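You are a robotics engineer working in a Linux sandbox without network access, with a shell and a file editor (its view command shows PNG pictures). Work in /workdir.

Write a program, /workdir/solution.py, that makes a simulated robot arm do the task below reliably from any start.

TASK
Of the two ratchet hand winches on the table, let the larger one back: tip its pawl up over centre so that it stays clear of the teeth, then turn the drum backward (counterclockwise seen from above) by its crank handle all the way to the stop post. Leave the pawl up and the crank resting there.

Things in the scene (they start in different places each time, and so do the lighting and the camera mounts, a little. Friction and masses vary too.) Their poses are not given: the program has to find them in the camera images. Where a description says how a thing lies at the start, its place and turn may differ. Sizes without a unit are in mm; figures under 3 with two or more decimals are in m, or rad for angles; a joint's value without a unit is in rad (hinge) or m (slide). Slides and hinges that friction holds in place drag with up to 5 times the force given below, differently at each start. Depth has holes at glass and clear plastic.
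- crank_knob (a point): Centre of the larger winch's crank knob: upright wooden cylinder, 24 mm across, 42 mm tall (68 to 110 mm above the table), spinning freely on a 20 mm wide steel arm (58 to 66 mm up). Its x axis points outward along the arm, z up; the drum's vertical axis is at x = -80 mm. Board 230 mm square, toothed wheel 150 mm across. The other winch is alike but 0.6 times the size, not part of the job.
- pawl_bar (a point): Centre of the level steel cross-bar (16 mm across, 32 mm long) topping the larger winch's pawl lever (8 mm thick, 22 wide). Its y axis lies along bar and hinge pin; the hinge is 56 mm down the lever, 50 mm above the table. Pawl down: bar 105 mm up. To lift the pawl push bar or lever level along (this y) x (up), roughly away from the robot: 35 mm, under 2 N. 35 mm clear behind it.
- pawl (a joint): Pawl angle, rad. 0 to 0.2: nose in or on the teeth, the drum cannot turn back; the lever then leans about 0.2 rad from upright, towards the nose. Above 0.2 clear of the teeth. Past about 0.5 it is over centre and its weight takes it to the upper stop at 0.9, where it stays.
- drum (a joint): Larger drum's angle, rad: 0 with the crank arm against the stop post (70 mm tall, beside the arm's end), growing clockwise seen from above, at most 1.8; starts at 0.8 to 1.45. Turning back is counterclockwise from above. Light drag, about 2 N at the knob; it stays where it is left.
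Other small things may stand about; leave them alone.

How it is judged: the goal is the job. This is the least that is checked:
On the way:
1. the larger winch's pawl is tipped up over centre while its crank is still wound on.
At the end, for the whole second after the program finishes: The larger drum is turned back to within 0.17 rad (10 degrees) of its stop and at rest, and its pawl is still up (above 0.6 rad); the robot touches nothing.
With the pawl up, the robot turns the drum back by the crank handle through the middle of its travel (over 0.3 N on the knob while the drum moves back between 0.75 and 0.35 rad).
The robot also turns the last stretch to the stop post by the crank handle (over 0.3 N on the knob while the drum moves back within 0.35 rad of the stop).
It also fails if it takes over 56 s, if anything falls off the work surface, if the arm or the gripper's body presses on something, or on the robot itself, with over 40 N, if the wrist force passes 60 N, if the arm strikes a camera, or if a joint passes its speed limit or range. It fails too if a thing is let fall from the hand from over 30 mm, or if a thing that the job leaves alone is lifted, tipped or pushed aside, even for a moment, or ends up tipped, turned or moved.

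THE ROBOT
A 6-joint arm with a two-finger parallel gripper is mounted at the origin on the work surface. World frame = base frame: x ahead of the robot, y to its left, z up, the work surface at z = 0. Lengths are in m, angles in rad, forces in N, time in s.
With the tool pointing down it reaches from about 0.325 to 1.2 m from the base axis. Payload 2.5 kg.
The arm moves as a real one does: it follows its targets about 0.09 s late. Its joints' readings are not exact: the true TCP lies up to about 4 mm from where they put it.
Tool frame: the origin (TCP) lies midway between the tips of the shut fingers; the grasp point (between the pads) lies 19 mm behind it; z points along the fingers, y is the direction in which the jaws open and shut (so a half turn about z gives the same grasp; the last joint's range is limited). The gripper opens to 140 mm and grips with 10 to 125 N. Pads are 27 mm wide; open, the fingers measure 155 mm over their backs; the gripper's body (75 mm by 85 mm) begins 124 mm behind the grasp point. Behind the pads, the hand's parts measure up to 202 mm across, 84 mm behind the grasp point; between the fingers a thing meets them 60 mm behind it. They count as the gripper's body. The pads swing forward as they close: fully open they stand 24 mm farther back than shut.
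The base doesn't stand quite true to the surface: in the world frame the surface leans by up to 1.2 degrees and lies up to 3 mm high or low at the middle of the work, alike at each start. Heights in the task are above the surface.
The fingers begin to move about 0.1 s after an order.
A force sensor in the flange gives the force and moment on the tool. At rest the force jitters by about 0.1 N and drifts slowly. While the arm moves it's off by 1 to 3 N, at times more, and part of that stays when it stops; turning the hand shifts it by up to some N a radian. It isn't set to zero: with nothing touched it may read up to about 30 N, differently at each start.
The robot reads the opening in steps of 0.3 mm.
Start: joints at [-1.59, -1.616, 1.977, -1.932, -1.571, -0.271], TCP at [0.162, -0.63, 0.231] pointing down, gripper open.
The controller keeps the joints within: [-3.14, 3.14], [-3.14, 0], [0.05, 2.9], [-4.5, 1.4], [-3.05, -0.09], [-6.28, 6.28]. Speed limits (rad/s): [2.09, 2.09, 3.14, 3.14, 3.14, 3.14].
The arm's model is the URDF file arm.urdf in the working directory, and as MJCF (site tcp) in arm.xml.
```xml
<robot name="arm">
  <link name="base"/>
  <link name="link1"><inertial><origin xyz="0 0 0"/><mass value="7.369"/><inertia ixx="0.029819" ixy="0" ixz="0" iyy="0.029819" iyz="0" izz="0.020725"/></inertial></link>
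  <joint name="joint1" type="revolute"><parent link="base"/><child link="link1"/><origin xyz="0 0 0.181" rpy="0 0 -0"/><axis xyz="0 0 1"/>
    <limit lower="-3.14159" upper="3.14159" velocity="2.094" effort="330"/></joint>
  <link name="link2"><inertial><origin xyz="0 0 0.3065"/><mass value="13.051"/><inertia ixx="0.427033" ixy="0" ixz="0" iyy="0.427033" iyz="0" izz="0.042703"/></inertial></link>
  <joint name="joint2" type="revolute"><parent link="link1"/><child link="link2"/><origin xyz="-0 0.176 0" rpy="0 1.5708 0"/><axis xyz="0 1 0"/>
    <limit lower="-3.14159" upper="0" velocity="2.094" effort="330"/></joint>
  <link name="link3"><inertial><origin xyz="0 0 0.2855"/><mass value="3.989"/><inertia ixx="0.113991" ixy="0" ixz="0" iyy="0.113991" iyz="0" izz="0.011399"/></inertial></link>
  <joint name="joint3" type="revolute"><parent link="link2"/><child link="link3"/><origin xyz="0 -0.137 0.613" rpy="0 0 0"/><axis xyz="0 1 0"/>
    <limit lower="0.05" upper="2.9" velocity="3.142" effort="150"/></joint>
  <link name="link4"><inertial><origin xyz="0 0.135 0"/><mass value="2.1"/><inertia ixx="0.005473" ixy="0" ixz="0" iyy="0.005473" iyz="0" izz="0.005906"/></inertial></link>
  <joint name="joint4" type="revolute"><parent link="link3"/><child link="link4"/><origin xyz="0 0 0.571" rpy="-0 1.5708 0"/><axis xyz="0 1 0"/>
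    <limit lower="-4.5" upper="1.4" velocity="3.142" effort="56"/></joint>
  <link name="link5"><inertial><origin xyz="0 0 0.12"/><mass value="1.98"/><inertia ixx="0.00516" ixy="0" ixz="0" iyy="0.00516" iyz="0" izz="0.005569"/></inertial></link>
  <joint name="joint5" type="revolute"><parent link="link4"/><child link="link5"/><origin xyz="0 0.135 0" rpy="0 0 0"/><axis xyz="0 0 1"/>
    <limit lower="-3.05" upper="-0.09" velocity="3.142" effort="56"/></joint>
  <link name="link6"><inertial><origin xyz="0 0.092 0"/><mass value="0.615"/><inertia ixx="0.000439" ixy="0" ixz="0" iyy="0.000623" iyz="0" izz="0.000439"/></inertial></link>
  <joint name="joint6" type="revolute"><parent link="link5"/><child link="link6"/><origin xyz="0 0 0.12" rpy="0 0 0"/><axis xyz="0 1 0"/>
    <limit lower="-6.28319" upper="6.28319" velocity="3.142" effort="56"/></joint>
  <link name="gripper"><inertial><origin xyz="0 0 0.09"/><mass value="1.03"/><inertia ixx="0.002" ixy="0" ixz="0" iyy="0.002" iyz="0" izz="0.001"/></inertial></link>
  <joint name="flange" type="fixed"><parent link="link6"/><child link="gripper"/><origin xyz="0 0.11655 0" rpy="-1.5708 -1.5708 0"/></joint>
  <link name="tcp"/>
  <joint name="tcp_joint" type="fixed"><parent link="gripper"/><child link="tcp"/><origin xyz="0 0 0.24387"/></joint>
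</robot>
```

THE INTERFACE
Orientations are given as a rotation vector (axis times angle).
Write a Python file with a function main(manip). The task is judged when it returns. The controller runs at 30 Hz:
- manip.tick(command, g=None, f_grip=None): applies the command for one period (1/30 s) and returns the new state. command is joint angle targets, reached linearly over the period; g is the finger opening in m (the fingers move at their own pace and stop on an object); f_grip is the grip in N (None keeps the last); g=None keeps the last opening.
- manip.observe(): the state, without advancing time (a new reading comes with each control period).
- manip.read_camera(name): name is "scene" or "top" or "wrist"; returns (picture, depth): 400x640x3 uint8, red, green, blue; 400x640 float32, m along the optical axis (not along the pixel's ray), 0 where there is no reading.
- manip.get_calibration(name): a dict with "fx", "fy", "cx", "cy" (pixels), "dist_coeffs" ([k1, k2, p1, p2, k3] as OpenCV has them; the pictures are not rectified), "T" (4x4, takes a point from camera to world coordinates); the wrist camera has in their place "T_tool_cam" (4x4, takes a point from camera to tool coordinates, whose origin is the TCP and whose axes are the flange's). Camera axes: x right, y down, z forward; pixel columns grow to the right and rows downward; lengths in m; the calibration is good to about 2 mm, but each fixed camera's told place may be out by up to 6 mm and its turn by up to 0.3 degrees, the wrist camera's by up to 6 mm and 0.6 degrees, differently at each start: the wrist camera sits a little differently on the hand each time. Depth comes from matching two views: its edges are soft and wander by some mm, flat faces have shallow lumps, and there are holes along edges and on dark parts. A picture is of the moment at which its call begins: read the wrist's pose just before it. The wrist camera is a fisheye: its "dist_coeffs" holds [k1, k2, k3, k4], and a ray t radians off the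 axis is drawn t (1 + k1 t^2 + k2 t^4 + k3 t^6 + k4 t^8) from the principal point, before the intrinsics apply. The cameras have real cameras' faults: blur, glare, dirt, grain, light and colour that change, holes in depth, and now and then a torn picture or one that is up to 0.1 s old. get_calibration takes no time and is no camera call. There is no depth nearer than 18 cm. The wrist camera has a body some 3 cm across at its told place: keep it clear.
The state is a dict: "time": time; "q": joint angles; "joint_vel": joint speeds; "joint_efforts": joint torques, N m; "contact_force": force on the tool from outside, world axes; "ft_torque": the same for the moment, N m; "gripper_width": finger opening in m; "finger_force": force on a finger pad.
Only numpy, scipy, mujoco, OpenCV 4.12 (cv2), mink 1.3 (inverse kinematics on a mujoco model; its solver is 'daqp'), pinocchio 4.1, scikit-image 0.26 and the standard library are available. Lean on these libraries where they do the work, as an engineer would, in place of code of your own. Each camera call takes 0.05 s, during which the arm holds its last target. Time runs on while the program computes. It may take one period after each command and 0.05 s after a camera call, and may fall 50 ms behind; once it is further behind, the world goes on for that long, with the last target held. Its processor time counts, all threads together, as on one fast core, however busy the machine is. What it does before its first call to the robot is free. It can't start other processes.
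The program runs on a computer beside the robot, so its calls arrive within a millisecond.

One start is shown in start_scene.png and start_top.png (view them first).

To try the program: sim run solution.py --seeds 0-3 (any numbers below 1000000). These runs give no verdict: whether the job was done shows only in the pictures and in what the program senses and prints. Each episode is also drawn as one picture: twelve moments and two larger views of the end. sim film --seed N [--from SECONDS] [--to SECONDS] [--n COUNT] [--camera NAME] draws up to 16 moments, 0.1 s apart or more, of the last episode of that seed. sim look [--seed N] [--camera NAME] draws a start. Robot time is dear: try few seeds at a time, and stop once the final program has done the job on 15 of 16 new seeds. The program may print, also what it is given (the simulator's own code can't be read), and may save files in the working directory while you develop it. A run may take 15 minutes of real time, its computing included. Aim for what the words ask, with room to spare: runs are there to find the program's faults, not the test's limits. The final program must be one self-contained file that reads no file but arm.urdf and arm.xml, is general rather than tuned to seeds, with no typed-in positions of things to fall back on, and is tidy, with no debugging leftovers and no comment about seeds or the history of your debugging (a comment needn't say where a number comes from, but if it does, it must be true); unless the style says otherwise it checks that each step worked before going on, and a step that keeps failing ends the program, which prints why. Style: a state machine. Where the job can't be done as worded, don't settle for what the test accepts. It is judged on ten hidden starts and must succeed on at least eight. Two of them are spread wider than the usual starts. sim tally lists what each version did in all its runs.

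View /workdir/start_scene.png

View /workdir/start_top.png

```bash
cd /workdir; ls -la; cat arm.xml; sim --help; nproc
```

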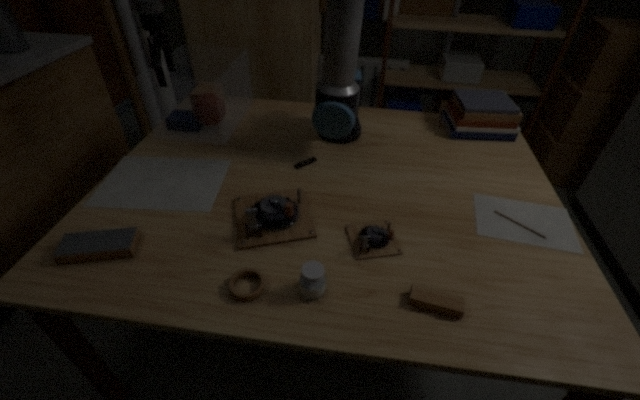

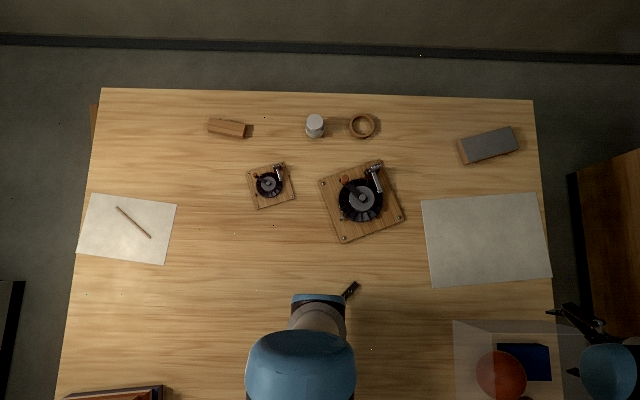

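```text
total 744
drwxr-xr-x  3 agent agent   4096 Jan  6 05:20 .
drwxr-xr-x 23 root  root    4096 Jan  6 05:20 ..
-rw-r--r--  1 agent agent   2862 Jan  1  1970 arm.urdf
-rw-r--r--  1 agent agent   1916 Jan  1  1970 arm.xml
drwxr-xr-x  2 agent agent   4096 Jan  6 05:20 pics
-rw-r--r--  1 agent agent 377677 Jan  1  1970 start_scene.png
-rw-r--r--  1 agent agent 358062 Jan  1  1970 start_top.png
<mujoco model="arm">
  <compiler angle="radian" eulerseq="XYZ"/>
  <worldbody>
    <body name="link1" pos="0 0 0.181" euler="0 0 -0">
      <joint name="joint1" axis="0 0 1" range="-3.14159 3.14159" armature="7.39"/>
      <inertial pos="0 0 0" mass="7.369" fullinertia="0.029819 0.029819 0.020725 0 0 0"/>
      <body name="link2" pos="-0 0.176 0" euler="0 1.5708 0">
        <joint name="joint2" axis="0 1 0" range="-3.14159 0" armature="7.4"/>
        <inertial pos="0 0 0.3065" mass="13.051" fullinertia="0.427033 0.427033 0.042703 0 0 0"/>
        <body name="link3" pos="0 -0.137 0.613" euler="0 0 0">
          <joint name="joint3" axis="0 1 0" range="0.05 2.9" armature="2.78"/>
          <inertial pos="0 0 0.2855" mass="3.989" fullinertia="0.113991 0.113991 0.011399 0 0 0"/>
          <body name="link4" pos="0 0 0.571" euler="-0 1.5708 0">
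            <joint name="joint4" axis="0 1 0" range="-4.5 1.4" armature="0.849"/>
            <inertial pos="0 0.135 0" mass="2.1" fullinertia="0.005473 0.005473 0.005906 0 0 0"/>
            <body name="link5" pos="0 0.135 0" euler="0 0 0">
              <joint name="joint5" axis="0 0 1" range="-3.05 -0.09" armature="0.84"/>
              <inertial pos="0 0 0.12" mass="1.98" fullinertia="0.00516 0.00516 0.005569 0 0 0"/>
              <body name="link6" pos="0 0 0.12" euler="0 0 0">
                <joint name="joint6" axis="0 1 0" range="-6.28319 6.28319" armature="0.833"/>
                <inertial pos="0 0.092 0" mass="0.615" fullinertia="0.000439 0.000623 0.000439 0 0 0"/>
                <body name="gripper" pos="0 0.11655 0" euler="-1.5708 -1.5708 0">
                  <inertial pos="0 0 0.090" mass="1.03" diaginertia="0.002 0.002 0.001"/>
                  <site name="tcp" pos="0 0 0.24387"/>
                </body>
              </body>
            </body>
          </body>
        </body>
      </body>
    </body>
  </worldbody>
</mujoco>usage: sim [-h] {run,look,film,tally} ...

positional arguments:
  {run,look,film,tally}

options:
  -h, --help            show this help message and exit
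4
```

```bash
cd /workdir; sim run --help; sim look --help; sim film --help; sim tally; python -c "
import cv2
a=cv2.imread('start_top.png')[140:260,230:420];b=cv2.imread('start_scene.png')[170:290,220:410]
import numpy as np
cv2.imwrite('z.png',cv2.resize(np.vstack([a,cv2.convertScaleAbs(b,alpha=2.5)]),None,fx=5,fy=5,interpolation=cv2.INTER_CUBIC))"; python -c "import matplotlib"
```

View /workdir/z.png

```text
usage: sim run [-h] [--seeds SEEDS] [--film] program

positional arguments:
  program

options:
  -h, --help     show this help message and exit
  --seeds SEEDS
  --film
usage: sim look [-h] [--seed SEED] [--camera CAMERA]

options:
  -h, --help       show this help message and exit
  --seed SEED
  --camera CAMERA
usage: sim film [-h] [--seed SEED] [--from START] [--to STOP] [--n N]
                [--camera CAMERA]

options:
  -h, --help       show this help message and exit
  --seed SEED
  --from START
  --to STOP
  --n N
  --camera CAMERA
no runs yet
Traceback (most recent call last):
  File "<string>", line 1, in <module>
    import matplotlib
ModuleNotFoundError: No module named 'matplotlib'
```

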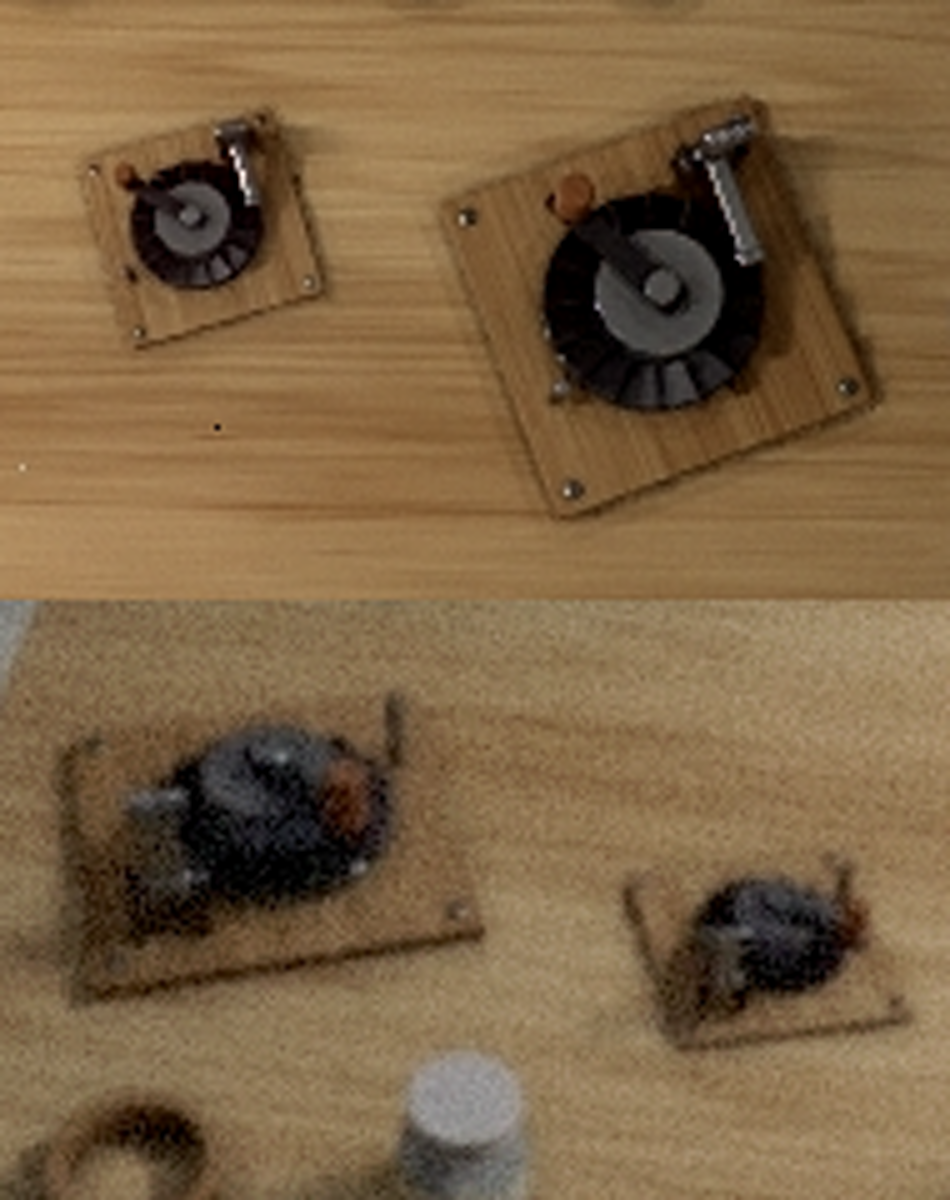

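```bash
cd /workdir; mkdir -p data; cat > dump.py <<'E'
import numpy as np, pickle, os, glob
def main(m):
    d={'s':m.observe()}
    for c in ('top','scene','wrist'):
        d[c]=[m.read_camera(c) for _ in range(3)]; d[c+'_cal']=m.get_calibration(c)
        print(c,d[c+'_cal'])
    print(d['s'])
    pickle.dump(d,open('data/f%d.pkl'%len(glob.glob('data/f*')),'wb'))
E
sim run dump.py --seeds 0-5 | cut -c1-250 | head -90; ls data pics
```

```text
seed 0: ran (1.75 s)
  peaks (forces smoothed over 0.04 s; joint_speed as a share of its limit): {'wrist_N': 0.04, 'joint_speed': 0.0}
  printed:
    top {'fx': 360.09444444444443, 'fy': 359.6388888888889, 'cx': 323.3777777777778, 'cy': 199.73888888888888, 'dist_coeffs': array([-0.0562 ,  0.06441,  0.0006 ,  0.00081, -0.02084]), 'T': array([[-0.00737034, -0.97955719,  0.20103084,  0.31646879],
           [-0.99994425,  0.00569943, -0.00888924, -0.00561998],
           [ 0.00756176, -0.20108515, -0.97954458,  1.20858408],
           [ 0.        ,  0.        ,  0.        ,  1.        ]])}
    scene {'fx': 358.1666666666667, 'fy': 358.00000000000006, 'cx': 320.3333333333333, 'cy': 199.83333333333334, 'dist_coeffs': array([-0.028 ,  0.0185,  0.    ,  0.    ,  0.    ]), 'T': array([[-1.35733340e-01,  6.58457926e-01, -7.40276719e-01,
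             1.34357093e+00],
           [ 9.90744562e-01,  8.92338510e-02, -1.02286523e-01,
             1.12455850e-01],
           [-1.29362965e-03, -7.47308825e-01, -6.64475618e-01,
             8.11775379e-01],
           [ 0.00000000e+00,  0.00000000e+00,  0.00000000e+00,
             1.00000000e+00]])}
    wrist {'fx': 419.3, 'fy': 419.0, 'cx': 319.5, 'cy': 199.5, 'dist_coeffs': array([-0.012,  0.   ,  0.   ,  0.   ]), 'T_tool_cam': array([[ 1.89331012e-04, -9.70572075e-01, -2.40810736e-01,
             8.16306017e-02],
           [ 9.99999816e-01,  3.22733979e-04, -5.14535246e-04,
            -2.37484213e-02],
           [ 5.77111348e-04, -2.40810594e-01,  9.70571958e-01,
            -2.23744336e-01],
           [ 0.00000000e+00,  0.00000000e+00,  0.00000000e+00,
             1.00000000e+00]])}
    {'time': 0.0, 'q': array([-1.59000402, -1.61630199,  1.97740741, -1.93189846, -1.57080014,
           -0.27101042]), 'joint_vel': array([ 0.00051291, -0.0005591 , -0.00067131, -0.00119967, -0.00075135,
            0.00011958]), 'joint_efforts': array([-4.61229097e-01, -4.04391182e+01, -4.46604485e+01, -4.27064295e+00,
           -4.42690464e-02,  4.65649665e-03]), 'contact_force': array([  5.15354087,   9.6641022 , -16.17199685]), 'ft_torque': array([ 0.33608578, -0.02150157,  0.09538173]), 'finger_force': 0.0, 'gripper_width': 0.139855}
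seed 1: ran (1.75 s)
  peaks (forces smoothed over 0.04 s; joint_speed as a share of its limit): {'wrist_N': 0.04, 'joint_speed': 0.0}
  printed:
    top {'fx': 360.09444444444443, 'fy': 359.6388888888889, 'cx': 323.3777777777778, 'cy': 199.73888888888888, 'dist_coeffs': array([-0.0562 ,  0.06441,  0.0006 ,  0.00081, -0.02084]), 'T': array([[-1.97834877e-02, -9.77679916e-01,  2.09166429e-01,
             2.98619901e-01],
           [-9.99803796e-01,  1.91381972e-02, -5.10873153e-03,
             5.07717890e-03],
           [ 9.91635852e-04, -2.09226458e-01, -9.77866712e-01,
             1.22928978e+00],
           [ 0.00000000e+00,  0.00000000e+00,  0.00000000e+00,
             1.00000000e+00]])}
    scene {'fx': 358.1666666666667, 'fy': 358.00000000000006, 'cx': 320.3333333333333, 'cy': 199.83333333333334, 'dist_coeffs': array([-0.028 ,  0.0185,  0.    ,  0.    ,  0.    ]), 'T': array([[-1.00428954e-01,  6.45999596e-01, -7.56702417e-01,
             1.34699295e+00],
           [ 9.94944201e-01,  6.53979544e-02, -7.62177474e-02,
             9.08136317e-02],
           [ 2.50156085e-04, -7.60531150e-01, -6.49301400e-01,
             7.73580296e-01],
           [ 0.00000000e+00,  0.00000000e+00,  0.00000000e+00,
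             1.00000000e+00]])}
    wrist {'fx': 419.3, 'fy': 419.0, 'cx': 319.5, 'cy': 199.5, 'dist_coeffs': array([-0.012,  0.   ,  0.   ,  0.   ]), 'T_tool_cam': array([[ 1.89331012e-04, -9.70572075e-01, -2.40810736e-01,
             8.16306564e-02],
           [ 9.99999816e-01,  3.22733979e-04, -5.14535246e-04,
            -2.37491755e-02],
           [ 5.77111348e-04, -2.40810594e-01,  9.70571958e-01,
            -2.23747552e-01],
           [ 0.00000000e+00,  0.00000000e+00,  0.00000000e+00,
             1.00000000e+00]])}
    {'time': 0.0, 'q': array([-1.58999918, -1.61629755,  1.97740067, -1.93190328, -1.57079878,
           -0.27099762]), 'joint_vel': array([-3.89420247e-04,  7.69839625e-05, -4.78857726e-04, -7.10906649e-04,
            1.75955924e-03,  1.25811718e-03]), 'joint_efforts': array([-4.58731280e-01, -4.04542225e+01, -4.46547476e+01, -4.26893238e+00,
           -3.15407268e-02,  1.07754652e-02]), 'contact_force': array([ 1.37256164, -9.38490274, -4.17480429]), 'ft_torque': array([ 0.0330759 , -0.00221846,  0.03239572]), 'finger_force': 0.0, 'gripper_width': 0.139855}
seed 2: ran (1.75 s)
  peaks (forces smoothed over 0.04 s; joint_speed as a share of its limit): {'wrist_N': 0.04, 'joint_speed': 0.0}
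  printed:
    top {'fx': 360.09444444444443, 'fy': 359.6388888888889, 'cx': 323.3777777777778, 'cy': 199.73888888888888, 'dist_coeffs': array([-0.0562 ,  0.06441,  0.0006 ,  0.00081, -0.02084]), 'T': array([[ 0.0138578 , -0.97873377,  0.20466599,  0.30996142],
           [-0.99932597, -0.02051525, -0.03044232,  0.02206442],
           [ 0.0339937 , -0.20410618, -0.97835837,  1.23468484],
           [ 0.        ,  0.        ,  0.        ,  1.        ]])}
    scene {'fx': 358.1666666666667, 'fy': 358.00000000000006, 'cx': 320.3333333333333, 'cy': 199.83333333333334, 'dist_coeffs': array([-0.028 ,  0.0185,  0.    ,  0.    ,  0.    ]), 'T': array([[-0.13843779,  0.65411806, -0.74361586,  1.36311059],
           [ 0.99004435,  0.07211809, -0.12087666,  0.1185287 ],
           [-0.02543945, -0.75294657, -0.65758976,  0.79782706],
           [ 0.        ,  0.        ,  0.        ,  1.        ]])}
    wrist {'fx': 419.3, 'fy': 419.0, 'cx': 319.5, 'cy': 199.5, 'dist_coeffs': array([-0.012,  0.   ,  0.   ,  0.   ]), 'T_tool_cam': array([[ 1.89331012e-04, -9.70572075e-01, -2.40810736e-01,
             8.16269183e-02],
           [ 9.99999816e-01,  3.22733979e-04, -5.14535246e-04,
            -2.37553543e-02],
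           [ 5.77111348e-04, -2.40810594e-01,  9.70571958e-01,
            -2.23748689e-01],
           [ 0.00000000e+00,  0.00000000e+00,  0.00000000e+00,
             1.00000000e+00]])}
    {'time': 0.0, 'q': array([-1.58999267, -1.61629739,  1.97740378, -1.93189892, -1.57080404,
           -0.27099374]), 'joint_vel': array([-0.00055214, -0.0007377 ,  0.00146517, -0.00018581,  0.0011273 ,
           -0.00083988]), 'joint_efforts': array([-4.61187719e-01, -4.04643757e+01, -4.46608986e+01, -4.27087258e+00,
           -4.32238806e-02, -8.24801882e-03]), 'contact_force': array([ -0.38747159,  -3.43495552, -13.92409973]), 'ft_torque': array([ 0.06049247, -0.21214275,  0.0522002 ]), 'finger_force': 0.0, 'gripper_width': 0.139855}
seed 3: ran (1.75 s)
  peaks (forces smoothed over 0.04 s; joint_speed as a share of its limit): {'wrist_N': 0.04, 'joint_speed': 0.0}
  printed:
    top {'fx': 360.09444444444443, 'fy': 359.6388888888889, 'cx': 323.3777777777778, 'cy': 199.73888888888888, 'dist_coeffs': array([-0.0562 ,  0.06441,  0.0006 ,  0.00081, -0.02084]), 'T': array([[ 2.31963017e-02, -9.84327516e-01,  1.74817830e-01,
             3.22973612e-01],
           [-9.99730906e-01, -2.28006504e-02,  4.27160155e-03,
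             5.27254044e-03],
           [-2.18694721e-04, -1.74869872e-01, -9.84591529e-01,
             1.23590919e+00],
data:
f0.pkl
f1.pkl
f2.pkl
f3.pkl
f4.pkl
f5.pkl

pics:
```

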